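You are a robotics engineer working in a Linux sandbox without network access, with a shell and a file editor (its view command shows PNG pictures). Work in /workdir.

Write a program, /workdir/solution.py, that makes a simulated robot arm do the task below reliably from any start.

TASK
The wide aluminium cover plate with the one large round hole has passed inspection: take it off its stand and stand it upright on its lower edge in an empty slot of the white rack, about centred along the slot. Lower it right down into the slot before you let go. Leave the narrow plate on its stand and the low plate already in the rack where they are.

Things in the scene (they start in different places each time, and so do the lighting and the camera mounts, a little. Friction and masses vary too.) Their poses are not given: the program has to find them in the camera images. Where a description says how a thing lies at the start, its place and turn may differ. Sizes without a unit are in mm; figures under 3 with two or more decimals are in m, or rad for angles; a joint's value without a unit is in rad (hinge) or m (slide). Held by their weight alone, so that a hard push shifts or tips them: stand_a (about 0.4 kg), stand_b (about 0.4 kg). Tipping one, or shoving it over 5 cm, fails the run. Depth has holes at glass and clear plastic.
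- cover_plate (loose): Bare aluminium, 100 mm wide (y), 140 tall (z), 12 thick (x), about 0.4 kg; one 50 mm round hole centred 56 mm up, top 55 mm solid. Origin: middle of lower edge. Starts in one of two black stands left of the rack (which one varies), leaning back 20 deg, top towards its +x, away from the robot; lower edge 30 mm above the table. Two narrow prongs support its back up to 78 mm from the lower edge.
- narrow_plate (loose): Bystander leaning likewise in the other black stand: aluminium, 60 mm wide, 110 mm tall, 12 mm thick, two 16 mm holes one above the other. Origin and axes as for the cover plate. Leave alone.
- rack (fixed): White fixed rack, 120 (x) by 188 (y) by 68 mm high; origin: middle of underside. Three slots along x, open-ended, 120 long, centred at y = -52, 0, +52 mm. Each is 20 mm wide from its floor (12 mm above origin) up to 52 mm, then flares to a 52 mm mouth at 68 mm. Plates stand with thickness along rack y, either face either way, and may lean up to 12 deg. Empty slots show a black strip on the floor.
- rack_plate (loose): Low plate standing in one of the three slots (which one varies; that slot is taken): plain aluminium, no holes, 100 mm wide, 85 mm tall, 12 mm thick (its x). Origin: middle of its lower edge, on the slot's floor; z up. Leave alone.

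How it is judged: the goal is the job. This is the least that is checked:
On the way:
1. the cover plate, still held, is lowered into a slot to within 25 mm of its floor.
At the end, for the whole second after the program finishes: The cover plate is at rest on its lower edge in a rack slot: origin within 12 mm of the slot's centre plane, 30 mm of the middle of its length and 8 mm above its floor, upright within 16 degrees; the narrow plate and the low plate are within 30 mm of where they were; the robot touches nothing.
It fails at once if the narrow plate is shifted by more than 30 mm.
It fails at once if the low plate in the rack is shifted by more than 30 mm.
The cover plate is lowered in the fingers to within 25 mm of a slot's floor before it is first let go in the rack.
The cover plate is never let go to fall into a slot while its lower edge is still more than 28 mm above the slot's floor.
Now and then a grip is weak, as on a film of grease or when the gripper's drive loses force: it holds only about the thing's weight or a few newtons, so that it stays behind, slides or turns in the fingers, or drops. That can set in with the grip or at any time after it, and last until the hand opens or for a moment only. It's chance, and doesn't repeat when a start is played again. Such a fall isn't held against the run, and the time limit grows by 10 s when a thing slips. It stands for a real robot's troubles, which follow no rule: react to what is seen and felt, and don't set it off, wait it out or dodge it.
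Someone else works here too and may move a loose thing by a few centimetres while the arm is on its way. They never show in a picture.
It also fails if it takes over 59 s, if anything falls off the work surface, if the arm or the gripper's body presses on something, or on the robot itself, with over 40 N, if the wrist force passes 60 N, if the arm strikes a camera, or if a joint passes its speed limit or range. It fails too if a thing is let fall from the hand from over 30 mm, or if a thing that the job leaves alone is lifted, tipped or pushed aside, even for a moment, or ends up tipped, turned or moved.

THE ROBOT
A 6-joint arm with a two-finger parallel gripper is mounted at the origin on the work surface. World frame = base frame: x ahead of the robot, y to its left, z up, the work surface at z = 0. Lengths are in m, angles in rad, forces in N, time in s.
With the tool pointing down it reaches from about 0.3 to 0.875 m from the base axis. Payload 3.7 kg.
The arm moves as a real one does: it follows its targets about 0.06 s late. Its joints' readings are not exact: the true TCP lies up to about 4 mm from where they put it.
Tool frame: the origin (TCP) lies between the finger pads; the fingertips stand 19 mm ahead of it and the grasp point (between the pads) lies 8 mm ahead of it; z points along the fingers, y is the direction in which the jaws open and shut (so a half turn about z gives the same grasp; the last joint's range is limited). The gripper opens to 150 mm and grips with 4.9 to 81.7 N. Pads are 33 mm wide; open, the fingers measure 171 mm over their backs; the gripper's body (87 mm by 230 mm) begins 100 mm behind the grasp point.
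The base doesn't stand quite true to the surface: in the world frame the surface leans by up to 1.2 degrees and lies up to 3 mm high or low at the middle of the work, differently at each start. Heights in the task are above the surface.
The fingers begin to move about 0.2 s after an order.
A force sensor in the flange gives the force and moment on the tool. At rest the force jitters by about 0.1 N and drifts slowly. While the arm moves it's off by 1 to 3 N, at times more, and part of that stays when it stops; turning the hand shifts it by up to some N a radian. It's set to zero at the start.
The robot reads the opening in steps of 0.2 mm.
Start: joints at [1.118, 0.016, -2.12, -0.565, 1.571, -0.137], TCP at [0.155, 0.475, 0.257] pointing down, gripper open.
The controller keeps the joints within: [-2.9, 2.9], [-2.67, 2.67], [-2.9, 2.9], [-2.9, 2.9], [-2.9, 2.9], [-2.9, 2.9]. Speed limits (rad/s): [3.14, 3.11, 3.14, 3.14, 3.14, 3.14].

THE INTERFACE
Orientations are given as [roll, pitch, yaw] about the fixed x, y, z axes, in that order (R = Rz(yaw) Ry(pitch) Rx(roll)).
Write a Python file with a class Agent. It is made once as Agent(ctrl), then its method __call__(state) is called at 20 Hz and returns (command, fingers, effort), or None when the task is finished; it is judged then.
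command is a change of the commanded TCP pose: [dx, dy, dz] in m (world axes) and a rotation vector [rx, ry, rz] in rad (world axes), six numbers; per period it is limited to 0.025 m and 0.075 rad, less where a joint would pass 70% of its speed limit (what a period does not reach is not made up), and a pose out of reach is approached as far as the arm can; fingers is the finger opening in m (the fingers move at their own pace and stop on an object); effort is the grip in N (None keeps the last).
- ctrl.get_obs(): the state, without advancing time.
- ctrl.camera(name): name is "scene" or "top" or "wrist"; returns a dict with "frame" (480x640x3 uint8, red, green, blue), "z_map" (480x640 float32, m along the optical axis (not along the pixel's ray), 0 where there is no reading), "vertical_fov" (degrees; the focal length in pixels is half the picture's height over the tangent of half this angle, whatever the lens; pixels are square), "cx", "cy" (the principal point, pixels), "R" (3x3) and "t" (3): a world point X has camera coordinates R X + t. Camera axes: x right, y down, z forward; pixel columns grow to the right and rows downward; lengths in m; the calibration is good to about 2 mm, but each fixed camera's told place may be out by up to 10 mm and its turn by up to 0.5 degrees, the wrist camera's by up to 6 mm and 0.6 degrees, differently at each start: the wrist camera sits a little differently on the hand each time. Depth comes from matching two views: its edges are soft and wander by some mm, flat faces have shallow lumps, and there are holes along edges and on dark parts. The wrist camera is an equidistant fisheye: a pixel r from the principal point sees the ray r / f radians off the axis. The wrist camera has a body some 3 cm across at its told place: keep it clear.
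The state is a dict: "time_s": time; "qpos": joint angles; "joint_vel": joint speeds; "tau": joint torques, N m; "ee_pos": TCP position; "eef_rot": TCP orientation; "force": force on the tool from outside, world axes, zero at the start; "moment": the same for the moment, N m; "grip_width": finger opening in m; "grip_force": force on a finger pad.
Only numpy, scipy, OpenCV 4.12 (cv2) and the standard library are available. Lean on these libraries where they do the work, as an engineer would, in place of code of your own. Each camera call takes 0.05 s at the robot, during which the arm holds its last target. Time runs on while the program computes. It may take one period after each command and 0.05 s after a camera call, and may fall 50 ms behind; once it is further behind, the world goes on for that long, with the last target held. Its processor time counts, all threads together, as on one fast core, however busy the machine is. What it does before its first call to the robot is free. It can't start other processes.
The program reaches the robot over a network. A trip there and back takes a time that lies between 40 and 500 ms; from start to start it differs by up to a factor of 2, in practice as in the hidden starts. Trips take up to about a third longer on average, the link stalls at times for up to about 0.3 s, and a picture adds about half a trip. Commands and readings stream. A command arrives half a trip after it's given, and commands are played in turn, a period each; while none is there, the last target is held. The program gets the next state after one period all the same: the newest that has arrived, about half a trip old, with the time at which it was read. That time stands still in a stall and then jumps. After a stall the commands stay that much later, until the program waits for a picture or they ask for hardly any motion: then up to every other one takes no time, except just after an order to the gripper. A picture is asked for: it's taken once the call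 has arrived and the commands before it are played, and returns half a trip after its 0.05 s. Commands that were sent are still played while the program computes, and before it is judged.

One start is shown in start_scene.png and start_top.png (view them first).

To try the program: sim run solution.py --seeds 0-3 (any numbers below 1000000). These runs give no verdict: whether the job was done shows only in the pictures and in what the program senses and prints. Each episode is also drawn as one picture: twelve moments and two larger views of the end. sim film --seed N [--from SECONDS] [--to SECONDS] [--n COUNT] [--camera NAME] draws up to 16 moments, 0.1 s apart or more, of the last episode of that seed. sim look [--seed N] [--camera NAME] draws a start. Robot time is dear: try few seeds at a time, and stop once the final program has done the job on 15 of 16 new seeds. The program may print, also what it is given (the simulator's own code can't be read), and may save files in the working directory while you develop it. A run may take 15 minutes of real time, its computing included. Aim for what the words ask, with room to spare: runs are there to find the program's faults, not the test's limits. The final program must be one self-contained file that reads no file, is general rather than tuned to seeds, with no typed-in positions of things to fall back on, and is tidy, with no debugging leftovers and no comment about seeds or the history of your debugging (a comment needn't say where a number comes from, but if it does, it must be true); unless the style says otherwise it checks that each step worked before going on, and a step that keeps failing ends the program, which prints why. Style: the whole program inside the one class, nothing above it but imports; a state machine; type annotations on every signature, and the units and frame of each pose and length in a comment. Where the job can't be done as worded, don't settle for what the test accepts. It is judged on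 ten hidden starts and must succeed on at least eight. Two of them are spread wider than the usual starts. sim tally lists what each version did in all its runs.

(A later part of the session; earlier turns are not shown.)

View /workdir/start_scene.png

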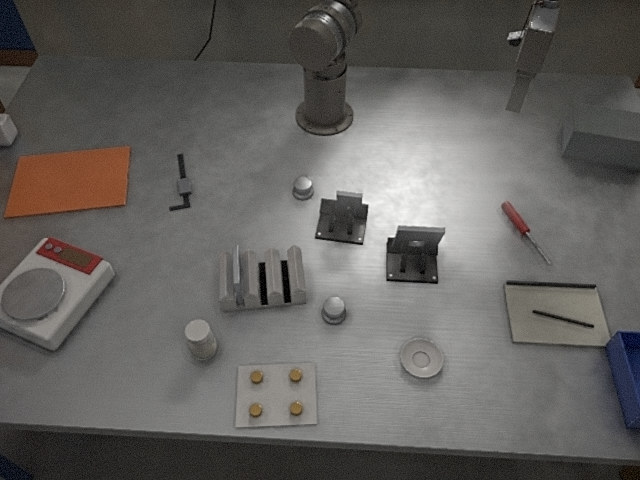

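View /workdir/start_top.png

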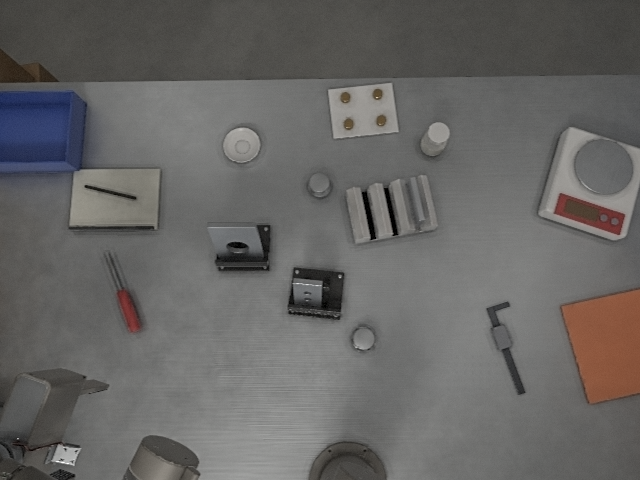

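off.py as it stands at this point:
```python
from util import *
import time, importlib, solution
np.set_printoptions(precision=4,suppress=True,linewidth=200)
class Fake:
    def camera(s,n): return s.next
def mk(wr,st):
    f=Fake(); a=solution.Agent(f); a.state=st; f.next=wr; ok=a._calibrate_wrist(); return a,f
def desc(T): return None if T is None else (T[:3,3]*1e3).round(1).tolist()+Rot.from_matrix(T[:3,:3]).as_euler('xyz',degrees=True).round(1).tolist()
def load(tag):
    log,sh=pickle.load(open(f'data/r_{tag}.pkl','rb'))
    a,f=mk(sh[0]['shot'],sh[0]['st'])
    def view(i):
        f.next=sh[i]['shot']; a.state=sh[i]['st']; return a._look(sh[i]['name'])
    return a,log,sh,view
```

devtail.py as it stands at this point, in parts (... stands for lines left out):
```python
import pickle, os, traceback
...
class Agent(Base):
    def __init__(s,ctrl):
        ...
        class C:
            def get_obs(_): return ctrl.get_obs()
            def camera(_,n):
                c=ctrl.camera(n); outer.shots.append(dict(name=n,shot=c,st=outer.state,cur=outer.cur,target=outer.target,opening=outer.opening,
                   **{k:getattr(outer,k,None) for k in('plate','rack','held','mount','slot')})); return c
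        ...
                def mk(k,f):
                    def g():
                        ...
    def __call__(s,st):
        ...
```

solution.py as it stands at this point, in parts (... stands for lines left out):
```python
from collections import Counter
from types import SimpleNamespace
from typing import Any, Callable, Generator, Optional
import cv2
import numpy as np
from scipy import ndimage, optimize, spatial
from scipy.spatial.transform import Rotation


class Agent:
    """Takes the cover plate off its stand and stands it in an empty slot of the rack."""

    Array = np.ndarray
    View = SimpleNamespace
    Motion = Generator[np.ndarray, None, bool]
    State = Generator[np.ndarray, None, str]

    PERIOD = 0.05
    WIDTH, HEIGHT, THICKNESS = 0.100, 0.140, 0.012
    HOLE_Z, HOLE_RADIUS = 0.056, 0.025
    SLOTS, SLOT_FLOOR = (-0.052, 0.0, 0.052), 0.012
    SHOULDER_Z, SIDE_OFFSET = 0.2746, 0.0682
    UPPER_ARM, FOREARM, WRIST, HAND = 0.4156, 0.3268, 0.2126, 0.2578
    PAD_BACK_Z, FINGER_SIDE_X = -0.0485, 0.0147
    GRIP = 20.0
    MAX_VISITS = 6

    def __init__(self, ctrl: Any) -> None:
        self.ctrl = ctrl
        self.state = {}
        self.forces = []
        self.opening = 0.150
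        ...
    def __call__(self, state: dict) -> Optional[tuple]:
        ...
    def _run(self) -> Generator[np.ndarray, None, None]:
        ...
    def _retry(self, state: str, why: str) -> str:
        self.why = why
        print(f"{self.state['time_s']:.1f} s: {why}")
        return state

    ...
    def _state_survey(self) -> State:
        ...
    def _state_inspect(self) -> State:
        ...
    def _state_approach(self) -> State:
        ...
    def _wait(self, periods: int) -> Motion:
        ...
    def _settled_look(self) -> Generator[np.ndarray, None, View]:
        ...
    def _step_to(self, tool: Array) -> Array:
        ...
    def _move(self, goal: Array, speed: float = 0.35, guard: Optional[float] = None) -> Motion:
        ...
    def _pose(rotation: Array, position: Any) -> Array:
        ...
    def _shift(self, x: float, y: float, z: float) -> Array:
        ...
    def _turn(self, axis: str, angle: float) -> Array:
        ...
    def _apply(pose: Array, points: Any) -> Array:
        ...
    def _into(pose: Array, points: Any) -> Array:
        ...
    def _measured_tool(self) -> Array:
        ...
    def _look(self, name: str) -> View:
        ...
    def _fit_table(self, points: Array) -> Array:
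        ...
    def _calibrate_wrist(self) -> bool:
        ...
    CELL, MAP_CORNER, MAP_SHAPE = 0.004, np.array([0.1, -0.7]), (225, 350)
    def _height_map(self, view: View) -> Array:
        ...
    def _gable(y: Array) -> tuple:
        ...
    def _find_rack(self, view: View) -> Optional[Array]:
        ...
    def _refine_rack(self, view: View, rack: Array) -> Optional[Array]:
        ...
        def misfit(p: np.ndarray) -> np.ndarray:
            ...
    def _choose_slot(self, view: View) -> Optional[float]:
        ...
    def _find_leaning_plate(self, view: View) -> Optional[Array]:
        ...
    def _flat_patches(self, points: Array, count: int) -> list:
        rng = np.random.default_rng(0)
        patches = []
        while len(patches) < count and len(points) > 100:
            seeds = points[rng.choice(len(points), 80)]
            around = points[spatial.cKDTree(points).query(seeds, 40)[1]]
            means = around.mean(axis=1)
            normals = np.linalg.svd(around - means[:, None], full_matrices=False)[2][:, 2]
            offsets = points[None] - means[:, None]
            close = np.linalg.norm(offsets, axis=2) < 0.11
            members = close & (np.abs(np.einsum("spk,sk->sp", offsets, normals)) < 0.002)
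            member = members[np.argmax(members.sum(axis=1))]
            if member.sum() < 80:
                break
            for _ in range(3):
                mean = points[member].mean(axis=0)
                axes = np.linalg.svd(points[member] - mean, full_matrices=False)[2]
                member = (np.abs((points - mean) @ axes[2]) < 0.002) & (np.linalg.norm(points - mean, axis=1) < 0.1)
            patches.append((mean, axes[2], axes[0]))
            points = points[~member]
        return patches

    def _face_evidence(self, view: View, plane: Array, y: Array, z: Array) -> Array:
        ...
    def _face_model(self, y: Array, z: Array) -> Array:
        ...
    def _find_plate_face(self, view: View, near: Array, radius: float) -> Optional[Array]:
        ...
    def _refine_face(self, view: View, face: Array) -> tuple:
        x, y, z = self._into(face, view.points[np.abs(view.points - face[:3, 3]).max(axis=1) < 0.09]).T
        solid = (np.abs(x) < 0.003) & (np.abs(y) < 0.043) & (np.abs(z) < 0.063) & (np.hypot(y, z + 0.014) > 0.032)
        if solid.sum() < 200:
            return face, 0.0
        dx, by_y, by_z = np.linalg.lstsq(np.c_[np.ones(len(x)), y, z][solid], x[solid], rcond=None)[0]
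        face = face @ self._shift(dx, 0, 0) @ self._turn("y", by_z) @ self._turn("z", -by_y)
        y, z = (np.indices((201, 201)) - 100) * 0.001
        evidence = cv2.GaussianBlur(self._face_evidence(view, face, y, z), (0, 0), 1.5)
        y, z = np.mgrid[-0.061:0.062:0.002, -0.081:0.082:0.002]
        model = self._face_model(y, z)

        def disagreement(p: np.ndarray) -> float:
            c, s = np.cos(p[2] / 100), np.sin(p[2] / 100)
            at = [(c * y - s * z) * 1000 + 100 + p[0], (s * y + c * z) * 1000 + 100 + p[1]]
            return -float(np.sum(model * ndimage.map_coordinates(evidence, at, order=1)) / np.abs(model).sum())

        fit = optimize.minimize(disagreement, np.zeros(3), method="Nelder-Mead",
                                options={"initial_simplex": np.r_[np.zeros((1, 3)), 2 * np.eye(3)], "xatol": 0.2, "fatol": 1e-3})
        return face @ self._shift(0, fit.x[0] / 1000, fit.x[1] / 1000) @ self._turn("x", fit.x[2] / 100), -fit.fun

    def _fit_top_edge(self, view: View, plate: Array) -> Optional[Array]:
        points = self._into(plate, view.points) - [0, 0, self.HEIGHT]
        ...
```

```bash
cd /workdir; cp solution.py v1.py; cat > solution.py <<'E'
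from collections import Counter
from itertools import product
from types import SimpleNamespace
from typing import Any, Generator, Iterator, Optional

import cv2
import numpy as np
from scipy import ndimage, optimize, spatial
from scipy.spatial.transform import Rotation, Slerp


class Agent:
    """Takes the cover plate off its stand and stands it in an empty slot of the rack.

    A state machine: each `_state_*` method yields one command per period and returns the next state's name.

        survey > gauge > inspect > approach > grip > lift > carry > align > lower > release > verify > done

    A plate that has moved, slipped or fallen leads back to `inspect`. A fallen plate that cannot be
    stood up from where it lies goes through `relay`, which lays it down in a better place.

    Units: m, rad, s, N. A pose is a 4x4 matrix; poses, points and directions are in the world frame
    unless their comment names another. The frames:
        tool:  origin at the TCP, z along the fingers, y along the jaws' travel
        plate: origin in the middle of the lower edge, x through the thickness, y across, z to the top edge
        rack:  origin in the middle of the underside, x along the slots, z up
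        table: origin on the work surface under the world's origin, z along the surface's normal
    """

    Array = np.ndarray
    View = SimpleNamespace  # a depth picture with its geometry, see _look
    Pick = SimpleNamespace  # a way to hold the plate, see _picks
    Motion = Generator[np.ndarray, None, bool]  # yields commands, returns whether it ran to its end
    State = Generator[np.ndarray, None, str]  # yields commands, returns the next state

    # The cover plate (m, plate frame) and its lean on the stand (rad).
    WIDTH, HEIGHT, THICKNESS = 0.100, 0.140, 0.012
    HOLE_Z, HOLE_RADIUS = 0.056, 0.025
    MIDDLE = np.array([0.0, 0.0, HEIGHT / 2])
    LEAN = np.radians(20)
    # The rack (m, rack frame): the slots' y, their floor's z, and the z of the ridges between them.
    SLOTS, FLOOR_Z, RIDGE_Z = (-0.052, 0.0, 0.052), 0.012, 0.068
    # The arm's links (m), fitted to its joint and TCP readings; the tool's axes in the last link's.
    SHOULDER_Z, SIDE_OFFSET = 0.2746, 0.0682
    UPPER_ARM, FOREARM, WRIST, HAND = 0.4156, 0.3268, 0.2126, 0.2578
    FLANGE = Rotation.from_matrix([[0, -1, 0], [0, 0, -1], [1, 0, 0]])
    # The fingers (m, tool frame): tips and pad width, then two features measured with the wrist camera.
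    TIP_Z, PAD_HALF_WIDTH = 0.019, 0.0165
    PAD_BACK_Z, FINGER_SIDE_X = -0.0485, 0.0147
    # Height maps (table frame): cell size (m), x and y of the first cell (m), number of cells.
    CELL, MAP_CORNER, MAP_SHAPE = 0.004, np.array([0.1, -0.7]), (225, 350)

    PERIOD = 0.05  # s
    STIFFNESS = 6000.0  # N/m, of the arm against a contact
    LOOK_Z = 0.27  # m, world: TCP height for looking and for travelling empty
    CARRY_Z = 0.235  # m, world: height of the carried plate's middle, clear of the narrow plate
    HOVER = 0.10  # m above the slot's floor: the lower edge waits here, clear of the ridges
    LIGHT_GRIP, FIRM_GRIP = 20.0, 70.0  # N; under the light grip the plate slides before the wrist overloads
    # Where the TCP goes to look for the plate (m from its supposed place, along tool x and y).
    VIEWPOINTS = ((-0.06, -0.09), (-0.06, 0.12), (-0.20, 0.0), (0.06, -0.20), (0.06, 0.20))
    MAX_VISITS = 8  # of any one state

    def __init__(self, ctrl: Any) -> None:
        cv2.setNumThreads(1)
        self.ctrl = ctrl
        self.state: dict = {}
        self.forces: list = []  # N, world: every reading so far
        self.opening, self.effort = 0.150, self.LIGHT_GRIP  # m, N: the gripper's order
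        self.target = np.eye(4)  # commanded tool pose
        self.rays: dict = {}  # per camera: each pixel's ray at unit depth, camera frame
        self.told_mount = self.mount = np.eye(4)  # wrist camera in the tool frame: as told, as calibrated
        self.relief = np.zeros(self.MAP_SHAPE)  # height map of the scene at the start
        self.rack = self.plate = np.eye(4)  # latest poses
        self.slot = 0.0  # m, rack frame: y of the chosen slot
        self.nudge = 0.0  # m, rack frame: correction to that y, learnt by touch
        self.site, self.site_yaw = np.zeros(3), 0.0  # where to look for the plate, and the tool's yaw for it
        self.misses = 0  # viewpoints from which that has failed
        self.pick = self.Pick()
        self.loaded = False  # whether the plate should be in the hand
        self.why = "no progress"
        self.machine = self._run()

    def __call__(self, state: dict) -> Optional[tuple]:
        self.state = state
        self.forces.append(np.array(state["force"]))
        command = next(self.machine, None)
        return None if command is None else (command, self.opening, self.effort)

    def _run(self) -> Iterator[Array]:
        self.target = self._measured_tool()
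        visits: Counter = Counter()
        name = "survey"
        while name != "done":
            visits[name] += 1
            if visits[name] > self.MAX_VISITS:
                print(f"Giving up at step '{name}': {self.why}.")
                return
            name = yield from getattr(self, "_state_" + name)()
        print("The cover plate stands in the rack.")

    def _setback(self, why: str, next_state: str) -> str:
        self.why = why
        print(f"{self.state['time_s']:.1f} s: {why}")
        return next_state

    # ------------------------------------------------------------------ states

    def _state_survey(self) -> State:
        """Calibrate the wrist camera, and find the rack and the plate roughly from above."""
        yield from self._wait(1)
        if not self._calibrate_wrist():
            return self._setback("the wrist camera does not see the fingers", "survey")
        view = self._look("top")
        self.relief = self._height_map(view)
        rack, plate = self._find_rack(view), self._find_leaning_plate(view)
        if rack is None or plate is None:
            return self._setback("the top camera does not see both the rack and the cover plate", "survey")
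        self.rack, self.plate = rack, plate
        self.site, self.site_yaw = self._apply(plate, self.MIDDLE), self._yaw(plate) + np.pi / 2
        self.relief[np.linalg.norm(self._map_xy() - self.site[:2], axis=2) < 0.075] = 0.0
        return "gauge"

    def _state_gauge(self) -> State:
        """Measure the rack from close by and choose the slot."""
        self.opening = 0.06
        yield from self._travel(self._upright(self.rack[:3, 3], self._yaw(self.rack)) @ self._shift(-0.02, 0, 0))
        view = yield from self._settled_look()
        rack = self._refine_rack(view)
        if rack is None:
            return self._setback("the rack is not where the top camera showed it", "gauge")
        self.rack = rack
        self.slot = self._choose_slot(view)
        return "inspect"

    def _state_inspect(self) -> State:
        """Recognise the plate by its outline and hole, and choose how to take it."""
        offset = self.VIEWPOINTS[self.misses % len(self.VIEWPOINTS)]
        tool = self._upright(self.site, self.site_yaw) @ self._shift(*offset, 0)
        reach = np.hypot(*tool[:2, 3])
        tool[:2, 3] *= np.clip(reach, 0.33, 0.78) / reach
        yield from self._travel(self._easier_half_turn(tool))
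        view = yield from self._settled_look()
        self.misses += 1
        plate = self._find_face(view, self.site, 0.28)
        if plate is None:
            return self._setback("the cover plate is not in sight", "inspect")
        self.plate, self.site = plate, self._apply(plate, self.MIDDLE)
        pick = self._plan_pick(view)
        if pick is None:
            return self._setback("there is no room to take the plate", "inspect")
        self.pick, self.misses = pick, 0
        return "approach"

    def _state_approach(self) -> State:
        """Stop short of the plate, see that it is still there, and bring the fingers around it."""
        self.opening = self.pick.opening
        yield from self._travel(self._backed_off(self.plate @ self.pick.tool, 0.07))
        view = yield from self._settled_look()
        plate = self._track_plate(view, self.plate, 0.015)
        if plate is None or self._gap(plate, self.plate) > 0.012:
            return self._setback("the plate has been moved", "inspect")
        self.plate = plate
        goal = plate @ self.pick.tool
        goal[2, 3] += max(0.0, 0.0015 - self._tip_height(goal, self.opening, view.table))
        rest = self._force()
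        yield from self._move(self._backed_off(goal, 0.06), 0.1)
        if (yield from self._move(self._backed_off(goal, 0.006), 0.08, guard=8.0)):
            yield from self._move(goal, 0.03, guard=8.0)
        yield from self._wait(2)
        view = yield from self._settled_look()
        if np.linalg.norm(view.tool[:3, 3] - goal[:3, 3]) > 0.006 or np.linalg.norm(self._force() - rest) > 25.0:
            yield from self._move(self._backed_off(view.tool, 0.07), 0.1)
            return self._setback("the fingers met something on the way in", "inspect")
        plate = self._track_plate(view, self.plate, 0.012)
        if plate is None or self._gap(plate, self.plate) > 0.008:
            yield from self._move(self._backed_off(view.tool, 0.07), 0.1)
            return self._setback("the plate is not between the fingers", "inspect")
        self.plate = plate
        off_centre = self._into(view.tool, self._apply(plate, self.pick.tool[:3, 3]))[1]
        if abs(off_centre) > 0.0015:
            yield from self._move(self.target @ self._shift(0, off_centre, 0), 0.03)
        return "grip"

    def _state_grip(self) -> State:
        """Close the fingers and see that they stop at the plate's size."""
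        self.opening, self.effort = 0.0, self.pick.effort
        for _ in range(40):
            yield from self._wait(1)
            if self.state["grip_force"] > 0.6 * self.effort and self._holding():
                break
        if not self._holding():
            yield from self._let_go()
            return self._setback("the fingers did not close on the plate", "inspect")
        self.pick.tool = np.linalg.inv(self.plate) @ self.target
        self.loaded = True
        return "lift"

    def _state_lift(self) -> State:
        """Lift a little and see that the plate comes along; if not, set it back and take it anew."""
        resting = self.target
        yield from self._move(self._backed_off(resting, 0.012), 0.05)
        view = yield from self._settled_look()
        slip = self._update_hold(view)
        if slip is None or slip > 0.005:
            raised = 0.0 if slip is None else (view.tool @ np.linalg.inv(self.pick.tool) - self.plate)[2, 3]
            yield from self._move(self._backed_off(self.target, -np.clip(raised, 0, 0.012)), 0.03, guard=8.0)
            yield from self._let_go()
            return self._setback("the plate slipped as it was lifted", "inspect")
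        return "carry" if self.pick.spot is None else "relay"

    def _state_relay(self) -> State:
        """Lay a fallen plate down on free table, turned so that it can be stood up from there."""
        goal = self.pick.spot @ self.pick.tool
        height = max(self.target[2, 3], goal[2, 3], self.pick.clearance) + 0.035
        if not ((yield from self._move(self._at_height(self.target, height), 0.2))
                and (yield from self._swing(self._at_height(goal, height), 0.25))
                and (yield from self._move(self._backed_off(goal, 0.012), 0.15))):
            return (yield from self._lost())
        yield from self._move(self._backed_off(goal, 0.001), 0.02, guard=8.0)
        yield from self._let_go()
        self.site, self.site_yaw = self._apply(self.pick.spot, self.MIDDLE), self._yaw(self.target)
        return "inspect"

    def _state_carry(self) -> State:
        """Draw the plate clear, and bring it upright over the slot."""
        middle = self._into(self.pick.tool, self.MIDDLE)  # tool frame
        clear, hover = self._backed_off(self.target, 0.025), self._seat(self.HOVER)
        start, end = (self._at_height(tool, tool[2, 3] + self.CARRY_Z - self._apply(tool, middle)[2])
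                      for tool in (clear, hover))
        via = self._detour(self._apply(start, middle), self._apply(end, middle))
        if not ((yield from self._move(clear, 0.1)) and (yield from self._move(start, 0.2))
                and (yield from self._swing(end, 0.3, middle, via)) and (yield from self._move(hover, 0.15))):
            return (yield from self._lost())
        return "align"

    def _state_align(self) -> State:
        """Measure the held plate and the rack in one picture, and line the plate up with the slot."""
        view = yield from self._settled_look()
        slip = self._update_hold(view)
        if not self._holding():
            return (yield from self._lost())
        if slip is None:
            return self._setback("the plate cannot be made out in the hand", "align")
        if slip > 0.005:
            self._setback(f"the plate has slipped by {slip * 1000:.0f} mm", "align")
            self.effort = self.FIRM_GRIP
        rack = self._refine_rack(view)
        if rack is not None:
            self.rack = rack @ self._shift(self._into(rack, self.rack[:3, 3])[0], 0, 0)
        if not self._slot_is_free(view):
            self.slot = self._choose_slot(view)
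            return self._setback("the chosen slot is taken", "carry")
        if not (yield from self._move(self._seat(self.HOVER - 0.025), 0.1)):
            return (yield from self._lost())
        return "lower"

    def _state_lower(self) -> State:
        """Lower the plate until it is felt to stand on the slot's floor."""
        rest = self._force()
        yield from self._move(self._seat(0.008), 0.06, guard=10.0)
        view = yield from self._settled_look()
        self._update_hold(view)
        if not self._holding():
            return (yield from self._lost())
        push = self._force() - rest
        if self._edge_height(view.tool) > 0.012 and np.linalg.norm(push) > 6.0:
            self.nudge += np.clip(push @ self.rack[:3, 1] / self.STIFFNESS, -0.003, 0.003) * 1.5
            yield from self._move(self._seat(self.HOVER), 0.1)
            return self._setback("the plate caught on the way into the slot", "align")
        if push[2] < 6.0:
            yield from self._move(self._seat(0.004), 0.03, guard=10.0)
            yield from self._move(self._seat(-0.004), 0.007, guard=3.5)
        view = yield from self._settled_look()
        self._update_hold(view)
        if not self._holding():
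            return (yield from self._lost())
        if self._edge_height(view.tool) > 0.005:
            yield from self._move(self._seat(self.HOVER), 0.1)
            return self._setback("the plate did not reach the slot's floor", "align")
        self.target, pressing = self.target, max(0.0, (self._force() - rest)[2] - 4.0)
        yield from self._move(self._backed_off(self.target, pressing / self.STIFFNESS), 0.03)
        return "release"

    def _state_release(self) -> State:
        yield from self._let_go()
        self.site = self._apply(self.rack, [0, self.slot, self.FLOOR_Z + self.HEIGHT / 2])
        self.site_yaw = self._yaw(self.rack)
        return "verify"

    def _state_verify(self) -> State:
        """See that the plate's top edge is where that of a plate standing in the slot must be."""
        yield from self._travel(self._easier_half_turn(self._upright(self.site, self.site_yaw)))
        view = yield from self._settled_look()
        x, y, z = (self._into(self.rack, view.points) - [0, self.slot, self.FLOOR_Z + self.HEIGHT]).T
        top = (np.abs(x) < 0.09) & (np.abs(y) < 0.04) & (np.abs(z) < 0.007)
        if top.sum() < 150 or np.abs(np.percentile(x[top], [1, 99]) - [-0.05, 0.05]).max() > 0.018:
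            return self._setback("the plate does not stand properly in the slot", "inspect")
        return "done"

    def _lost(self) -> State:
        """The plate has left the hand: look for it under the place where that was felt."""
        tool = self._measured_tool()
        self.site, self.site_yaw = np.r_[tool[:2, 3], 0.05], self._yaw(tool)
        self.loaded, self.opening = False, self.pick.opening
        yield from self._wait(2)
        return self._setback("the plate fell out of the hand", "inspect")

    def _let_go(self) -> Motion:
        """Open the fingers and draw them clear of the plate."""
        self.loaded, self.opening = False, self.pick.opening
        for _ in range(40):
            yield from self._wait(1)
            if self.state["grip_width"] > self.pick.span + 0.008:
                break
        return (yield from self._move(self._backed_off(self.target, 0.07), 0.15))

    # ------------------------------------------------------------------ motion

    def _force(self) -> Array:
        """The wrist force (N, world) over the last few readings."""
        return np.median(self.forces[-3:], axis=0)

    def _holding(self) -> bool:
        return abs(self.state["grip_width"] - self.pick.span) < 0.004

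    def _wait(self, periods: int) -> Motion:
        for _ in range(periods):
            yield np.zeros(6)
        return True

    def _settled_look(self) -> Generator[Array, None, View]:
        """A wrist picture once the arm has come to rest; the readings are up to date afterwards."""
        yield from self._wait(4)
        view = self._look("wrist")
        yield from self._wait(3)
        return view

    def _follow(self, positions: Array, rotations: Rotation, speed: float, guard: Optional[float]) -> Motion:
        """Run smoothly through tool poses at `speed` (m/s). Stops early if the plate leaves the hand or
        the wrist force changes by more than `guard` (N)."""
        joints = np.array([self._joints(self._pose(r, p)) for r, p in zip(rotations.as_matrix(), positions)])
        times = np.cumsum(np.r_[0, np.max([
            np.linalg.norm(np.diff(positions, axis=0), axis=1) / speed,
            (rotations[:-1].inv() * rotations[1:]).magnitude() / 1.2,  # rad/s
            np.abs(np.diff(np.unwrap(joints, axis=0), axis=0)).max(axis=1) / 1.7,  # rad/s
        ], axis=0) + 1e-6])
        ramp = 10 if rotations.magnitude().size and times[-1] > 0.3 and speed > 0.2 else int(3 + 20 * speed)
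        pace = np.convolve(np.ones(int(np.ceil(times[-1] / self.PERIOD))), np.hanning(ramp + 2)[1:-1])
        clock = np.minimum(np.cumsum(pace) / pace.sum(), 1.0) * times[-1]
        path = np.transpose([np.interp(clock, times, axis) for axis in positions.T])
        rest = self._force()
        for rotation, position in zip(Slerp(times, rotations)(clock).as_matrix(), path):
            if self.loaded and not self._holding():
                return False
            if guard is not None and np.linalg.norm(self.forces[-1] - rest) > guard:
                return False
            previous, self.target = self.target, self._pose(rotation, position)
            yield np.r_[position - previous[:3, 3], Rotation.from_matrix(rotation @ previous[:3, :3].T).as_rotvec()]
        return True

    def _move(self, goal: Array, speed: float, guard: Optional[float] = None) -> Motion:
        """A straight line to the tool pose `goal`."""
        share = np.linspace(0, 1, 8)
        rotations = Slerp([0, 1], Rotation.from_matrix([self.target[:3, :3], goal[:3, :3]]))(share)
        return (yield from self._follow(np.linspace(self.target[:3, 3], goal[:3, 3], 8), rotations, speed, guard))

    def _swing(self, goal: Array, speed: float, pivot: Any = (0, 0, 0), via: Optional[Array] = None) -> Motion:
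        """A long move to the tool pose `goal`. The point `pivot` (tool frame) follows a curve drawn
        towards the point `via`; the hand turns as the joints would, so within their ranges."""
        start, end = self._apply(self.target, pivot), self._apply(goal, pivot)
        if via is None:
            via = (start + end) / 2
            via[:2] *= (np.hypot(*start[:2]) + np.hypot(*end[:2])) / 2 / np.hypot(*via[:2])
        q = np.linspace(self._joints(self.target), self._joints(goal), 30)
        rotations = Rotation.from_euler("ZYZ", np.c_[q[:, 0], q[:, 1] - q[:, 2] + q[:, 3], q[:, 4]])
        rotations = rotations * self.FLANGE * Rotation.from_euler("z", q[:, 5:])
        positions = self._curve(start, via, end) - rotations.apply(np.array(pivot, float))
        return (yield from self._follow(positions, rotations, speed, None))

    def _travel(self, goal: Array) -> Motion:
        """Bring the empty hand to the tool pose `goal`, passing over everything on the table."""
        lowest = self.LOOK_Z - 0.07
        if self.target[2, 3] < lowest - 0.01:
            yield from self._move(self._at_height(self.target, lowest), 0.35)
        if goal[2, 3] > lowest - 0.01:
            return (yield from self._swing(goal, 0.42))
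        yield from self._swing(self._at_height(goal, lowest), 0.42)
        return (yield from self._move(goal, 0.2))

    # ------------------------------------------------------------------ geometry

    @staticmethod
    def _pose(rotation: Array, position: Any) -> Array:
        pose = np.eye(4)
        pose[:3, :3], pose[:3, 3] = rotation, position
        return pose

    def _shift(self, x: float, y: float, z: float) -> Array:
        return self._pose(np.eye(3), [x, y, z])

    def _turn(self, axis: str, angle: float) -> Array:
        return self._pose(Rotation.from_euler(axis, angle).as_matrix(), [0, 0, 0])

    @staticmethod
    def _apply(pose: Array, points: Any) -> Array:
        """Points given in the frame `pose`, expressed in the frame that the pose is given in."""
        return np.einsum("...j,ij->...i", points, pose[:3, :3]) + pose[:3, 3]

    @staticmethod
    def _into(pose: Array, points: Any) -> Array:
        """The inverse of _apply."""
        return np.einsum("...i,ij->...j", points - pose[:3, 3], pose[:3, :3])

    @staticmethod
    def _yaw(pose: Array) -> float:
        return float(np.arctan2(pose[1, 0], pose[0, 0]))

    @staticmethod
    def _curve(start: Array, via: Array, end: Array) -> Array:
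        """30 points of a quadratic Bezier curve."""
        s = np.linspace(0, 1, 30)[:, None]
        return (1 - s) ** 2 * start + 2 * s * (1 - s) * via + s ** 2 * end

    def _measured_tool(self) -> Array:
        return self._pose(Rotation.from_euler("xyz", self.state["eef_rot"]).as_matrix(), self.state["ee_pos"])

    def _upright(self, point: Array, yaw: float) -> Array:
        """The tool pose that points straight down from looking height over a point."""
        return self._shift(point[0], point[1], self.LOOK_Z) @ self._turn("z", yaw) @ self._turn("x", np.pi)

    def _at_height(self, tool: Array, z: float) -> Array:
        return self._shift(0, 0, z - tool[2, 3]) @ tool

    def _backed_off(self, tool: Array, distance: float) -> Array:
        """A tool pose moved by `distance` (m) as nearly upwards as it can be without moving along the jaws."""
        up = np.array([0, 0, 1]) - tool[2, 1] * tool[:3, 1]
        return self._shift(*(distance * up / (np.linalg.norm(up) + 1e-9))) @ tool

    def _gap(self, first: Array, second: Array) -> float:
        """How far apart (m) two plate poses put the plate's corners, at most."""
        corners = np.array(list(product([0], [-self.WIDTH / 2, self.WIDTH / 2], [0, self.HEIGHT])))
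        return float(np.linalg.norm(self._apply(first, corners) - self._apply(second, corners), axis=1).max())

    def _plate_in_slot(self, height: float, facing: int) -> Array:
        """The plate's pose upright, `height` (m) over the slot's floor, with its x along `facing` * rack y."""
        centre = self._shift(0, self.slot + self.nudge, self.FLOOR_Z + height)
        return self.rack @ centre @ self._turn("z", facing * np.pi / 2)

    def _seat(self, height: float) -> Array:
        """The tool pose that holds the plate `height` (m) over the slot's floor."""
        return self._plate_in_slot(height, self.pick.facing) @ self.pick.tool

    def _edge_height(self, tool: Array) -> float:
        """Height (m) of the held plate's lower edge over the slot's floor, at a tool pose."""
        return float(self._into(self.rack, (tool @ np.linalg.inv(self.pick.tool))[:3, 3])[2] - self.FLOOR_Z)

    def _tip_height(self, tool: Array, opening: float, table: Array) -> float:
        """Height (m) over the table of the fingertips' lowest corner."""
        corners = np.array(list(product([-1, 1], [-1, 1], [1]))) * [self.PAD_HALF_WIDTH, opening / 2 + 0.005, self.TIP_Z]
        return float(self._into(table, self._apply(tool, corners))[:, 2].min())

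    def _joints(self, tool: Array) -> Array:
        """Joint angles (rad) for a tool pose, elbow up and wrist as at the start."""
        axis = tool[:3, 2]
        wrist = tool[:3, 3] - self.HAND * axis
        reach = np.sqrt(max(wrist[0] ** 2 + wrist[1] ** 2 - self.SIDE_OFFSET ** 2, 1e-6))
        q1 = np.arctan2(wrist[1], wrist[0]) - np.arctan2(self.SIDE_OFFSET, reach)
        outward, sideways = np.array([np.cos(q1), np.sin(q1), 0]), np.array([-np.sin(q1), np.cos(q1), 0])
        pitch = np.arctan2(-axis[2], axis @ outward)
        link = np.sin(pitch) * outward + [0, 0, np.cos(pitch)]
        r, z = reach - self.WRIST * np.sin(pitch), wrist[2] - self.WRIST * np.cos(pitch) - self.SHOULDER_Z
        bend = np.arccos(np.clip((r * r + z * z - self.UPPER_ARM ** 2 - self.FOREARM ** 2)
                                 / (2 * self.UPPER_ARM * self.FOREARM), -1, 1))
        q2 = np.arctan2(r, z) - np.arctan2(self.FOREARM * np.sin(bend), self.UPPER_ARM + self.FOREARM * np.cos(bend))
        return np.array([q1, q2, -bend, pitch - q2 - bend, np.arccos(np.clip(-axis @ sideways, -1, 1)),
                         np.arctan2(-link @ tool[:3, 1], link @ tool[:3, 0])])

    def _reachable(self, tool: Array) -> bool:
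        """Whether the arm takes a tool pose well within its ranges, clear of the table and of its own base."""
        _, q2, q3, q4, q5, q6 = self._joints(tool)
        # The forearm's end (m, world): distance from the base axis, and height.
        r = self.UPPER_ARM * np.sin(q2) + self.FOREARM * np.sin(q2 - q3)
        z = self.UPPER_ARM * np.cos(q2) + self.FOREARM * np.cos(q2 - q3) + self.SHOULDER_Z
        return bool(-2.75 < q3 < -0.3 and abs(q4) < 2.0 and 0.45 < q5 < 2.7 and abs(q6) < 2.75
                    and z > 0.17 and (r > 0.12 or z > 0.45))

    def _joint_travel(self, first: Array, second: Array) -> float:
        """The largest joint change (rad) between two tool poses."""
        return float(np.abs(self._joints(first) - self._joints(second)).max())

    def _easier_half_turn(self, tool: Array) -> Array:
        """A tool pose, or the same turned half about the fingers if the last joint would not reach."""
        return tool if abs(self._joints(tool)[5]) < 2.75 else tool @ self._turn("z", np.pi)

    # ------------------------------------------------------------------ planning

    def _picks(self) -> Iterator[Pick]:
        """Every way to take the plate. `tool`: the tool's pose in the plate frame; `span`, `opening`: the
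        fingers' distance holding and open (m); `effort` (N); `direct`: whether the plate can go into the
        slot so held; `cost`: its rank."""
        def both_ways(point: list, jaws: list, along: Array, **rest: Any) -> Iterator[SimpleNamespace]:
            for y in (np.array(jaws), -np.array(jaws)):
                yield self.Pick(tool=self._pose(np.c_[np.cross(y, along), y, along], point), spot=None, **rest)

        # By its faces, in the solid part under the top edge.
        for slant in (0.0, 0.4, -0.4, 0.8, -0.8):
            yield from both_ways([0, 0.035 * np.sin(slant), self.HEIGHT - 0.028], [1, 0, 0],
                                 np.array([0, -np.sin(slant), -np.cos(slant)]), span=self.THICKNESS, opening=0.045,
                                 effort=self.LIGHT_GRIP if slant == 0 else self.FIRM_GRIP, direct=True,
                                 cost=3 * abs(slant))
        # A lying plate by its edges, with the tips reaching to `depth` (m, plate x).
        for tilt, depth in product(np.radians([-30, -15, 0, 15, 30, 38, 45, 55]), (0.004, 0.014)):
            x = depth - self.TIP_Z * np.cos(tilt) - self.PAD_HALF_WIDTH * abs(np.sin(tilt))
            common = dict(effort=self.FIRM_GRIP)
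            along = np.array([np.cos(tilt), 0, -np.sin(tilt)])
            if tilt > 0.4:
                for z in (0.112, 0.098):
                    yield from both_ways([x, 0, z], [0, 1, 0], along, span=self.WIDTH, opening=0.124, direct=True,
                                         cost=5 + 2 * abs(tilt - 0.75) - 50 * depth - 10 * z, **common)
            if tilt < 0.6 and depth < 0.01:
                for offset in (0.0, 0.03, -0.03):
                    cost = 20 + 2 * abs(tilt) + 30 * abs(offset)
                    yield from both_ways([x, 0, 0.074 + offset], [0, 1, 0], along, span=self.WIDTH, opening=0.124,
                                         direct=False, cost=cost, **common)
                    yield from both_ways([x, offset, self.HEIGHT / 2], [0, 0, 1], along[[0, 2, 1]], span=self.HEIGHT,
                                         opening=0.150, direct=False, cost=cost + 4, **common)

    def _plan_pick(self, view: View) -> Optional[Pick]:
        """The best pick that the arm reaches and the hand has room for, at the plate and at its goal."""
        things = self._things(view)
        things = things[self._plate_distance(self._into(self.plate, things)) > 0.006]
        nearby = things[np.linalg.norm(things - self.site, axis=1) < 0.3]
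        tall = self.relief > 0.05
        standing = np.c_[self._map_xy()[tall], self.relief[tall]]
        options = []
        for pick in self._picks():
            tool = self.plate @ pick.tool
            if (tool[2, 2] > -0.5 or abs(tool[2, 1]) > 0.75 or self._tip_height(tool, pick.opening, view.table) < -0.001
                    or not (self._reachable(tool) and self._reachable(self._backed_off(tool, 0.12)))):
                continue
            cost = pick.cost + 0.3 * self._joint_travel(self.target, tool) + 2 * (1 + tool[2, 2])
            if not pick.direct:
                options.append((cost, pick, 0))
                continue
            for facing in (1, -1):
                low, high = (self._plate_in_slot(height, facing) @ pick.tool for height in (0.0, 0.16))
                if self._reachable(low) and self._reachable(high):
                    options.append((cost + 0.3 * self._joint_travel(tool, high), pick, facing))
        for _, pick, facing in sorted(options, key=lambda option: option[0]):
            pick.facing = facing
            if not self._has_room(self.plate @ pick.tool, pick, nearby, fingers=True):
                continue
            if pick.direct and self._has_room(self._plate_in_slot(0, facing) @ pick.tool, pick, standing, fingers=False):
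                return pick
            if not pick.direct and self._plan_relay(view, pick, things):
                return pick
        return None

    def _has_room(self, tool: Array, pick: Pick, points: Array, fingers: bool) -> bool:
        """Whether the hand can come down to a tool pose without meeting these points."""
        hit = np.zeros(len(points), bool)
        for distance in (0.0, 0.02, 0.04, 0.08, 0.12):
            local = self._into(self._backed_off(tool, distance), points)
            x, y, z = np.abs(local[:, 0]), np.abs(local[:, 1]), local[:, 2]
            hit |= (x < 0.052) & (y < 0.123) & (z < -0.084) & (z > -0.33)  # the body and the wrist
            hit |= np.linalg.norm(local - self.mount[:3, 3], axis=1) < 0.04  # the camera
            if fingers:
                hit |= (x < 0.020) & (y > pick.span / 2) & (y < pick.opening / 2 + 0.012) & (z < 0.021) & (z > -0.1)
        return hit.sum() < 5

    def _plan_relay(self, view: View, pick: Pick, things: Array) -> bool:
        """Give a pick its `spot`, the plate's pose lying on free table with its top edge away from the
        robot, and its `clearance`, the height (m) of what lies on the way there."""
        xy = self._map_xy()
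        relief = self._height_map(view)
        relief[self._plate_distance(self._into(self.plate, np.dstack([xy, relief + view.table[2, 3]]))) < 0.02] = 0
        room = ndimage.distance_transform_edt((relief < 0.007) & (self.relief < 0.03)) * self.CELL
        reach = np.linalg.norm(xy, axis=2)
        merit = 4 * np.minimum(room, 0.13) - np.linalg.norm(xy - self.site[:2], axis=2)
        merit[(room < 0.09) | (reach < 0.36) | (reach > 0.62)] = -np.inf
        if not np.isfinite(merit.max()):
            return False
        centre = xy[np.unravel_index(np.argmax(merit), merit.shape)]
        route = np.linspace(self.site[:2], centre, 20)
        passed = spatial.cKDTree(route).query(things[:, :2])[0] < 0.1
        pick.clearance = float(things[passed, 2].max(initial=0.0))
        for turn in np.radians([0, 25, -25, 50, -50]):
            lying = self._turn("z", np.arctan2(centre[1], centre[0]) + turn) @ self._turn("y", np.pi / 2)
            pick.spot = view.table @ self._shift(*centre, self.THICKNESS / 2) @ lying @ self._shift(*-self.MIDDLE)
            tool = pick.spot @ pick.tool
            if self._reachable(tool) and self._has_room(tool, pick, things, fingers=True):
                return True
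        return False

    def _detour(self, start: Array, end: Array) -> Array:
        """The control point of a short curve that keeps the load from passing over the other plates."""
        room = ndimage.distance_transform_edt(self.relief < 0.08) * self.CELL

        def cost(via: np.ndarray) -> float:
            path = self._curve(start, via, end)[:, :2]
            distance = ndimage.map_coordinates(room, ((path - self.MAP_CORNER) / self.CELL).T, order=1, mode="nearest")
            reach = np.linalg.norm(path, axis=1)
            toll = 1 + 8 * np.exp(-(distance / 0.08) ** 2) + 200 * np.abs(reach - np.clip(reach, 0.38, 0.70))
            return float(np.linalg.norm(np.diff(path, axis=0), axis=1) @ toll[1:])

        offsets = product(np.linspace(-0.3, 0.3, 13), np.linspace(-0.15, 0.15, 5), [0])
        return min(((start + end) / 2 + offset for offset in offsets), key=cost)

    def _slot_loads(self, view: View) -> Array:
        """For each slot, the number of points seen in it at the height of the low plate's top."""
        x, y, z = self._into(self.rack, view.points).T
        tall = (np.abs(x) < 0.07) & (z > self.RIDGE_Z + 0.015) & (z < self.RIDGE_Z + 0.035)
        return np.array([np.sum(np.abs(y[tall] - slot) < 0.024) for slot in self.SLOTS])

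    def _choose_slot(self, view: View) -> float:
        """The y (m, rack frame) of the slot farthest from the low plate."""
        taken = self.SLOTS[int(np.argmax(self._slot_loads(view)))]
        return max(self.SLOTS, key=lambda slot: abs(slot - taken) + 0.01 * slot)

    def _slot_is_free(self, view: View) -> bool:
        return self.pick.span > self.THICKNESS or self.SLOTS[int(np.argmax(self._slot_loads(view)))] != self.slot

    # ------------------------------------------------------------------ cameras

    def _look(self, name: str) -> View:
        """Take a picture. `camera`, `tool`, `table`: poses; `depth` (m); `grid`: each pixel's point, where
        `valid`; `points`: those that are not on the soft edge of a jump in depth."""
        shot = self.ctrl.camera(name)
        depth = shot["z_map"]
        view = self.View(depth=depth, valid=depth > 0, centre=np.array([shot["cx"], shot["cy"]]),
                         focal=depth.shape[0] / 2 / np.tan(np.radians(shot["vertical_fov"]) / 2),
                         camera=np.linalg.inv(self._pose(shot["R"], shot["t"])))
        if name not in self.rays:
            slope = (np.dstack(np.indices(depth.shape)[::-1]) - view.centre) / view.focal
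            if name == "wrist":
                angle = np.linalg.norm(slope, axis=2, keepdims=True) + 1e-9
                slope *= np.tan(angle) / angle
                self.told_mount = self.mount = np.linalg.inv(self._measured_tool()) @ view.camera
            self.rays[name] = np.dstack([slope, np.ones(depth.shape)]).astype(np.float32)
        if name == "wrist":
            view.tool = view.camera @ np.linalg.inv(self.told_mount)
            view.camera = view.tool @ self.mount
        view.grid = cv2.transform(self.rays[name] * depth[..., None], view.camera[:3])
        kernel = np.ones((3, 3), np.uint8)
        jump = cv2.dilate(depth, kernel) - cv2.erode(np.where(view.valid, depth, depth.max()), kernel)
        view.points = view.grid[view.valid & (jump < 0.06 * depth) & (depth > 0.09)]
        view.table = self._fit_table(view.points[::29])
        return view

    def _fit_table(self, points: Array) -> Array:
        """The table's pose, from ever tighter fits to the points near it."""
        points = points[(points[:, 0] > 0.15) & (np.hypot(points[:, 0], points[:, 1]) < 0.9)]
        design = np.c_[points[:, :2], np.ones(len(points))]
        plane = np.zeros(3)
        for band in (0.03, 0.012, 0.006, 0.004, 0.003):
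            near = np.abs(design @ plane - points[:, 2]) < band
            plane = np.linalg.lstsq(design[near], points[near, 2], rcond=None)[0]
        return self._pose(Rotation.from_rotvec([plane[1], -plane[0], 0]).as_matrix(), [0, 0, plane[2]])

    def _calibrate_wrist(self) -> bool:
        """Shift the wrist camera's mount so that it shows the open fingers where they are."""
        view = self._look("wrist")
        x, y, z = self._into(view.tool, view.points).T
        half = self.state["grip_width"] / 2
        inner = (np.abs(np.abs(y) - half) < 0.012) & (np.abs(x) < 0.007) & (z > -0.08) & (z < 0.005)
        if min((y[inner] > 0).sum(), (y[inner] < 0).sum()) < 200:
            return False

        def misfit(p: np.ndarray) -> np.ndarray:  # the inner faces step back by 2.5 mm behind the pads
            return np.abs(y[inner] - p[0]) - half - p[2] - 0.00125 * (1 - np.tanh((z[inner] - p[1]) / 0.002))

        y0, z0, _ = optimize.least_squares(misfit, [0, self.PAD_BACK_Z, 0], loss="cauchy", f_scale=7e-4, x_scale=1e-3).x
        side = (np.abs(np.abs(y - y0) - half - 0.005) < 0.002) & (z > -0.07) & (z < -0.01) & (x < 0.03)
        if side.sum() < 100:
            return False
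        self.mount = self._shift(self.FINGER_SIDE_X - np.median(x[side]), -y0, self.PAD_BACK_Z - z0) @ self.mount
        return True

    def _things(self, view: View) -> Array:
        """The points of what stands on the table, one per 4 mm cube."""
        height = self._into(view.table, view.points)[:, 2]
        points = view.points[(height > 0.006) & (height < 0.19) & (view.points[:, 0] > 0.12)]
        return points[np.unique(np.round(points / 0.004).astype(int) @ [1, 1000, 1000000], return_index=True)[1]]

    def _map_xy(self) -> Array:
        """The x and y (m, table frame) of each cell of a height map."""
        return np.dstack(np.indices(self.MAP_SHAPE)) * self.CELL + self.MAP_CORNER

    def _height_map(self, view: View) -> Array:
        """Heights (m, table frame), leaving out the robot; unseen cells take their nearest neighbour's."""
        points = self._into(view.table, view.points)
        cells = np.round((points[:, :2] - self.MAP_CORNER) / self.CELL).astype(int)
        keep = np.all((cells >= 0) & (cells < self.MAP_SHAPE), axis=1) & (points[:, 2] < 0.19)
        relief = np.full(self.MAP_SHAPE, -np.inf)
        np.maximum.at(relief, tuple(cells[keep].T), points[keep, 2])
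        nearest = ndimage.distance_transform_edt(np.isinf(relief), return_distances=False, return_indices=True)
        return np.maximum(relief[tuple(nearest)], 0).astype(np.float32)

    # ------------------------------------------------------------------ seeing the rack

    def _gable(self, y: Array) -> Array:
        """Height (m) at `y` (m, rack frame) of the 45 degree slopes that fall from the rack's four ridges."""
        pitch = self.SLOTS[2]
        return self.RIDGE_Z - np.abs((np.clip(np.floor(y / pitch), -2, 1) + 0.5) * pitch - y)

    def _find_rack(self, view: View) -> Optional[Array]:
        """The rack's rough pose, by matching its shape to the height map."""
        relief = np.minimum(self.relief, 0.06)
        u, v = (np.indices((65, 65)) - 32) * self.CELL
        best, rack = 0.6, None
        for yaw in np.radians(np.arange(-88, 90, 4)):
            x, y = u * np.cos(yaw) + v * np.sin(yaw), v * np.cos(yaw) - u * np.sin(yaw)
            top = self._gable(y)
            model = np.where(top > 0.05, np.minimum(top, 0.06), 0.025) * (np.abs(x) < 0.06) * (np.abs(y) < 0.094)
            model = cv2.GaussianBlur(model.astype(np.float32), (0, 0), 1)
            _, score, _, (column, row) = cv2.minMaxLoc(cv2.matchTemplate(relief, model, cv2.TM_CCOEFF_NORMED))
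            if score > best:
                centre = self.MAP_CORNER + (np.array([row, column]) + 32) * self.CELL
                best, rack = score, view.table @ self._shift(*centre, 0) @ self._turn("z", yaw)
        return rack

    def _refine_rack(self, view: View) -> Optional[Array]:
        """The rack's pose, by fitting its slopes to a wrist picture."""
        guess = np.linalg.inv(view.table) @ self.rack
        rack = view.table @ self._shift(*guess[:2, 3], 0) @ self._turn("z", self._yaw(guess))
        points = self._into(rack, view.points)
        points = points[np.all(np.abs(points - [0, 0, 0.062]) < [0.09, 0.12, 0.007], axis=1)]
        if len(points) < 800:
            return None
        x, y, z = points[::len(points) // 1500 + 1].T

        def misfit(p: Any) -> np.ndarray:  # p: the rack's y, yaw and z against the guess
            return self._gable(y * np.cos(p[1]) - x * np.sin(p[1]) - p[0]) + p[2] - z

        starts = product(np.linspace(-0.024, 0.024, 13), np.linspace(-0.09, 0.09, 7), [0.0])
        start = min(starts, key=lambda p: np.minimum(np.abs(misfit(p)), 0.006).sum())
        fit = optimize.least_squares(misfit, start, loss="cauchy", f_scale=0.001, x_scale=[1, 20, 1])
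        good = np.abs(fit.fun) < 0.002
        if good.mean() < 0.6:
            return None
        ends = np.percentile((x * np.cos(fit.x[1]) + y * np.sin(fit.x[1]))[good], [1, 99])
        return rack @ self._turn("z", fit.x[1]) @ self._shift(ends.mean(), fit.x[0], 0)

    # ------------------------------------------------------------------ seeing the plate

    def _plate_distance(self, points: Array) -> Array:
        """Distance (m) of points (plate frame) from the plate's bounding box."""
        beyond = np.abs(points - self.MIDDLE) - np.array([self.THICKNESS, self.WIDTH, self.HEIGHT]) / 2
        return np.linalg.norm(np.maximum(beyond, 0), axis=-1)

    def _find_leaning_plate(self, view: View) -> Optional[Array]:
        """The plate's rough pose on its stand: the thing whose top edge has the right height and length."""
        grid = self._into(view.table, view.grid)
        arm = cv2.dilate((view.valid & (grid[..., 2] > 0.2)).astype(np.uint8), np.ones((15, 15))) > 0
        reach = np.hypot(grid[..., 0], grid[..., 1])
        high = view.valid & ~arm & (grid[..., 2] > 0.11) & (reach > 0.25) & (reach < 0.9)
        labels, _ = ndimage.label(cv2.dilate(high.astype(np.uint8), np.ones((3, 3))))
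        best, plate = 0.03, None
        for index, box in enumerate(ndimage.find_objects(labels), 1):
            points = grid[box][(labels[box] == index) & high[box]]
            if len(points) < 80:
                continue
            top = np.percentile(points[:, 2], 95)
            edge = points[points[:, 2] > top - 0.02, :2]
            across, along = np.linalg.eigh(np.cov(edge.T))[1].T
            across = across * np.sign(across @ edge[0])
            error = abs(top - 0.03 - self.HEIGHT * np.cos(self.LEAN)) + abs(np.ptp(edge @ along) - self.WIDTH) / 2
            if error < best:
                pose = view.table @ self._shift(*edge.mean(axis=0), top) @ self._turn("z", np.arctan2(*across[::-1]))
                best, plate = error, pose @ self._turn("y", self.LEAN) @ self._shift(0, 0, -self.HEIGHT)
        return plate

    def _flat_patches(self, points: Array, eye: Array) -> Iterator[Array]:
        """Poses of the largest flat patches among points, x along the normal and away from the point `eye`."""
        rng = np.random.default_rng(0)
        while len(points) > 150:
            around = points[spatial.cKDTree(points).query(rng.choice(points, 100), 40)[1]]
            means = around.mean(axis=1)
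            normals = np.linalg.svd(around - means[:, None], full_matrices=False)[2][:, 2]
            offsets = points[None, ::3] - means[:, None]
            flat = (np.abs(np.einsum("spk,sk->sp", offsets, normals)) < 0.002) & (np.linalg.norm(offsets, axis=2) < 0.09)
            best = np.argmax(flat.sum(axis=1))
            mean, normal = means[best], normals[best]
            for _ in range(4):
                member = (np.abs((points - mean) @ normal) < 0.002) & (np.linalg.norm(points - mean, axis=1) < 0.09)
                if member.sum() < 100:
                    return
                mean = points[member].mean(axis=0)
                along, _, normal = np.linalg.svd(points[member] - mean, full_matrices=False)[2]
            normal = normal * np.sign(normal @ (mean - eye))
            yield self._pose(np.c_[normal, along, np.cross(normal, along)], mean)
            points = points[~member]

    def _evidence(self, view: View, plane: Array, cell: float, reach: int) -> Array:
        """A raster of the y-z plane of a pose, `reach` cells of size `cell` (m) each way: 1 where the wrist
        camera sees a surface in the plane, -1 where it sees through it, 0 where it cannot tell."""
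        y, z = (np.indices((2 * reach + 1,) * 2) - reach) * cell
        rays = self._apply(np.linalg.inv(view.camera) @ plane, np.dstack([0 * y, y, z]))
        off_axis = np.hypot(rays[..., 0], rays[..., 1]) + 1e-9
        pixels = view.centre + rays[..., :2] * (view.focal * np.arctan2(off_axis, rays[..., 2]) / off_axis)[..., None]
        depth = cv2.remap(view.depth, pixels.astype(np.float32), None, cv2.INTER_NEAREST)
        behind = (1 - depth / rays[..., 2]) * self._into(plane, view.camera[:3, 3])[0]
        return ((depth > 0) * ((np.abs(behind) < 0.003) - 1.0 * (behind >= 0.003))).astype(np.float32)

    def _face_model(self, y: Array, z: Array) -> Array:
        """The evidence that the plate's face gives at y, z (m from its middle), with a margin around it."""
        outside = np.maximum(np.abs(y) - self.WIDTH / 2, np.abs(z) - self.HEIGHT / 2)
        hole = np.hypot(y, z + self.HEIGHT / 2 - self.HOLE_Z) < self.HOLE_RADIUS
        return np.where(hole | (outside > 0), -1.0 * (outside < 0.012), 1.0).astype(np.float32)

    def _find_face(self, view: View, near: Array, radius: float) -> Optional[Array]:
        """The plate's pose, however it lies within `radius` (m) of a point; its x points away from the camera."""
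        points = self._things(view) if not self.loaded else view.points[::5]
        points = points[np.linalg.norm(points - near, axis=1) < radius].astype(float)
        cell = 0.003
        y, z = (np.indices((69, 69)) - 34) * cell
        angles = np.radians(np.arange(0, 360, 6))
        models = [self._face_model(y * np.cos(a) + z * np.sin(a), z * np.cos(a) - y * np.sin(a)) for a in angles]
        for _, plane in zip(range(8), self._flat_patches(points, view.camera[:3, 3])):
            evidence = self._evidence(view, plane, cell, 58)
            peaks = [cv2.minMaxLoc(cv2.matchTemplate(evidence, model, cv2.TM_CCORR)) for model in models]
            best = int(np.argmax([peak[1] for peak in peaks]))
            column, row = peaks[best][3]
            face = plane @ self._shift(0, (row - 24) * cell, (column - 24) * cell) @ self._turn("x", angles[best])
            plate = self._refine_face(view, face @ self._shift(self.THICKNESS / 2, 0, -self.HEIGHT / 2))
            if plate is not None:
                return plate
        return None

    def _refine_face(self, view: View, plate: Array) -> Optional[Array]:
        """Improve a plate pose from the face that the camera sees; None unless outline and hole agree."""
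        to_face = self._shift(-self.THICKNESS / 2, 0, self.HEIGHT / 2)
        face = plate @ to_face
        points = view.points[np.abs(view.points - face[:3, 3]).max(axis=1) < 0.09]
        for band in (0.006, 0.0025):
            x, y, z = self._into(face, points).T
            solid = (np.abs(x) < band) & (np.abs(y) < 0.043) & (np.abs(z) < 0.063) & (np.hypot(y, z + 0.014) > 0.032)
            if solid.sum() < 200:
                return None
            dx, by_y, by_z = np.linalg.lstsq(np.c_[np.ones(len(x)), y, z][solid], x[solid], rcond=None)[0]
            face = face @ self._shift(dx, 0, 0) @ self._turn("y", by_z) @ self._turn("z", -by_y)
        evidence = cv2.GaussianBlur(self._evidence(view, face, 0.001, 100), (0, 0), 1.5)
        y, z = np.mgrid[-61:62:2, -81:82:2]  # mm from the face's middle
        model = self._face_model(y / 1000, z / 1000)

        def seen(p: np.ndarray) -> np.ndarray:  # p: y and z in mm, turn in 0.01 rad
            c, s = np.cos(p[2] / 100), np.sin(p[2] / 100)
            return ndimage.map_coordinates(evidence, [c * y - s * z + 100 + p[0], s * y + c * z + 100 + p[1]], order=1)

        p = optimize.minimize(lambda p: -np.mean(model * seen(p)), np.zeros(3), method="Nelder-Mead", options={
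            "initial_simplex": np.r_[np.zeros((1, 3)), 3 * np.eye(3)], "xatol": 0.2, "fatol": 1e-3}).x
        found = seen(p)
        solid, hole = found[model > 0].mean(), found[np.hypot(y, z + 14) < 20].mean()
        conflict = np.maximum(-model * found, 0).sum() / np.abs(model * found).sum()
        self.dbg = (solid, hole, conflict)
        if solid < 0.35 or hole > -0.1 or conflict > 0.13:
            return None
        return face @ self._shift(0, p[0] / 1000, p[1] / 1000) @ self._turn("x", p[2] / 100) @ np.linalg.inv(to_face)

    def _fit_edges(self, view: View, plate: Array, slab: float) -> Optional[Array]:
        """Improve a plate pose seen edge-on, from its edges near the grasp and within `slab` (m) of its plane."""
        grasp = self.pick.tool[:3, 3]
        points = self._into(plate, view.points) - grasp
        points = points[(np.abs(points[:, 0]) < slab) & (np.linalg.norm(points, axis=1) < 0.075)]
        if len(points) < 150:
            return None
        x, y, z = points[::len(points) // 300 + 1].T

        def misfit(p: np.ndarray) -> np.ndarray:  # p: the plate's shift in y and z and its turn about the grasp
            c, s = np.cos(p[2]), np.sin(p[2])
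            across, up = c * (y - p[0]) + s * (z - p[1]) + grasp[1], c * (z - p[1]) - s * (y - p[0]) + grasp[2]
            return np.maximum(np.abs(across) - self.WIDTH / 2, np.abs(up - self.HEIGHT / 2) - self.HEIGHT / 2)

        starts = np.array(list(product(np.linspace(-0.02, 0.02, 9), np.linspace(-0.05, 0.015, 14), np.linspace(-0.8, 0.8, 21))))
        cost = np.minimum(np.abs(misfit(starts.T[..., None])), 0.006).mean(axis=1) + np.abs(starts) @ [3e-3, 3e-3, 1e-4]
        start = starts[np.argmin(cost)]
        fit = optimize.least_squares(lambda p: np.r_[misfit(p), (p - start) * [0.02, 0.02, 0.001]], start,
                                     loss="soft_l1", f_scale=7e-4, x_scale=[1, 1, 20])
        good = np.abs(misfit(fit.x)) < 0.002
        self.dbg = (good.mean(), fit.x, len(points))
        if good.mean() < 0.6:
            return None
        shift = grasp + [x[good].mean(), fit.x[0], fit.x[1]]
        return plate @ self._shift(*shift) @ self._turn("x", fit.x[2]) @ self._shift(*-grasp)

    def _track_plate(self, view: View, plate: Array, slab: float) -> Optional[Array]:
        """The plate's pose near a guess, by whichever part of it faces the camera in the present pick."""
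        if self.pick.span == self.THICKNESS:
            return self._fit_edges(view, plate, slab)
        return self._refine_face(view, plate)

    def _update_hold(self, view: View) -> Optional[float]:
        """Measure how the plate sits in the hand; returns how far (m) it has slipped, None if it is not seen."""
        if not self._holding():
            return None
        expected = view.tool @ np.linalg.inv(self.pick.tool)
        plate = self._track_plate(view, expected, 0.004)
        if plate is None and self.pick.span > self.THICKNESS:
            plate = self._find_face(view, view.tool[:3, 3], 0.12)
            if plate is not None and plate[:3, 1] @ expected[:3, 1] < 0:
                plate = plate @ self._turn("z", np.pi)
        if plate is None:
            return None
        self.pick.tool = np.linalg.inv(plate) @ view.tool
        if self.pick.span == self.THICKNESS:
            self.pick.tool[0, 3] = 0.0
        return self._gap(plate, expected)
E
sed -i "s/for k in('plate','rack','held','mount','slot')})/for k in('plate','rack','mount','slot','site','loaded')},pick=dict(vars(outer.pick)))/" devtail.py
cat > t3.py <<'E'
from off import *
for tag in ('59311','08756'):
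    a,log,sh,view=load(tag)
    print('ik',max(abs(a._joints(a._pose(Rot.from_euler('xyz',s['eef_rot']).as_matrix(),s['ee_pos']))-s['qpos']).max() for s in log))
    T=time.process_time
    t=T(); v=view(1); a.relief=a._height_map(v); a.rack=a._find_rack(v); a.plate=a._find_leaning_plate(v); print(desc(a.rack),desc(a.plate),T()-t)
    a.site=a._apply(a.plate,a.MIDDLE); a.relief[np.linalg.norm(a._map_xy() - a.site[:2], axis=2) < 0.075] = 0.0
    t=T(); v=view(7); print(T()-t); a.rack=a._refine_rack(v); a.slot=a._choose_slot(v); print(desc(a.rack),a._slot_loads(v),T()-t)
    v=view(2); a.target=v.tool; t=T(); a.plate=a._find_face(v,a.site,.28); print(desc(a.plate),a.dbg,T()-t)
    t=T(); a.pick=a._plan_pick(v); print(a.pick,T()-t)
    for i in (3,4):
        v=view(i); t=T(); p=a._track_plate(v,a.plate,0.015); print(desc(p),a.dbg,a._gap(p,a.plate),T()-t); a.plate=p
    a.pick.tool=np.linalg.inv(a.plate)@v.tool
    for i in range(6,11):
        v=view(i); print(a._update_hold(v),a.dbg,a._edge_height(v.tool),a._slot_loads(v))
    print(a._detour(a.site,a.rack[:3,3]),a.site,a.rack[:3,3])
E
python3 t3.py
```

```text
ik 0.0002889279483022644
[452.0, -220.0, 4.7, 0.7, 0.3, -16.0] [503.2, 146.1, 35.3, 0.7, 20.3, -18.7] 0.21942320800000004
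0.017002870999999864
[445.6, -222.0, 7.2, 1.1, 0.2, -16.1] [1108    2    0] 0.07733406500000006
[498.7, 142.3, 41.4, 0.2, 20.5, -21.2] (np.float32(0.8835067), np.float32(-0.81657207), np.float32(0.023835702)) 0.13511066599999988
Traceback (most recent call last):
  File "/workdir/t3.py", line 10, in <module>
    t=T(); a.pick=a._plan_pick(v); print(a.pick,T()-t)
                  ~~~~~~~~~~~~^^^
  File "/workdir/solution.py", line 536, in _plan_pick
    for pick in self._picks():
                ~~~~~~~~~~~^^
  File "/workdir/solution.py", line 501, in _picks
    def both_ways(point: list, jaws: list, along: Array, **rest: Any) -> Iterator[SimpleNamespace]:
                                                  ^^^^^
NameError: name 'Array' is not defined. Did you mean: 'self.Array'?
```

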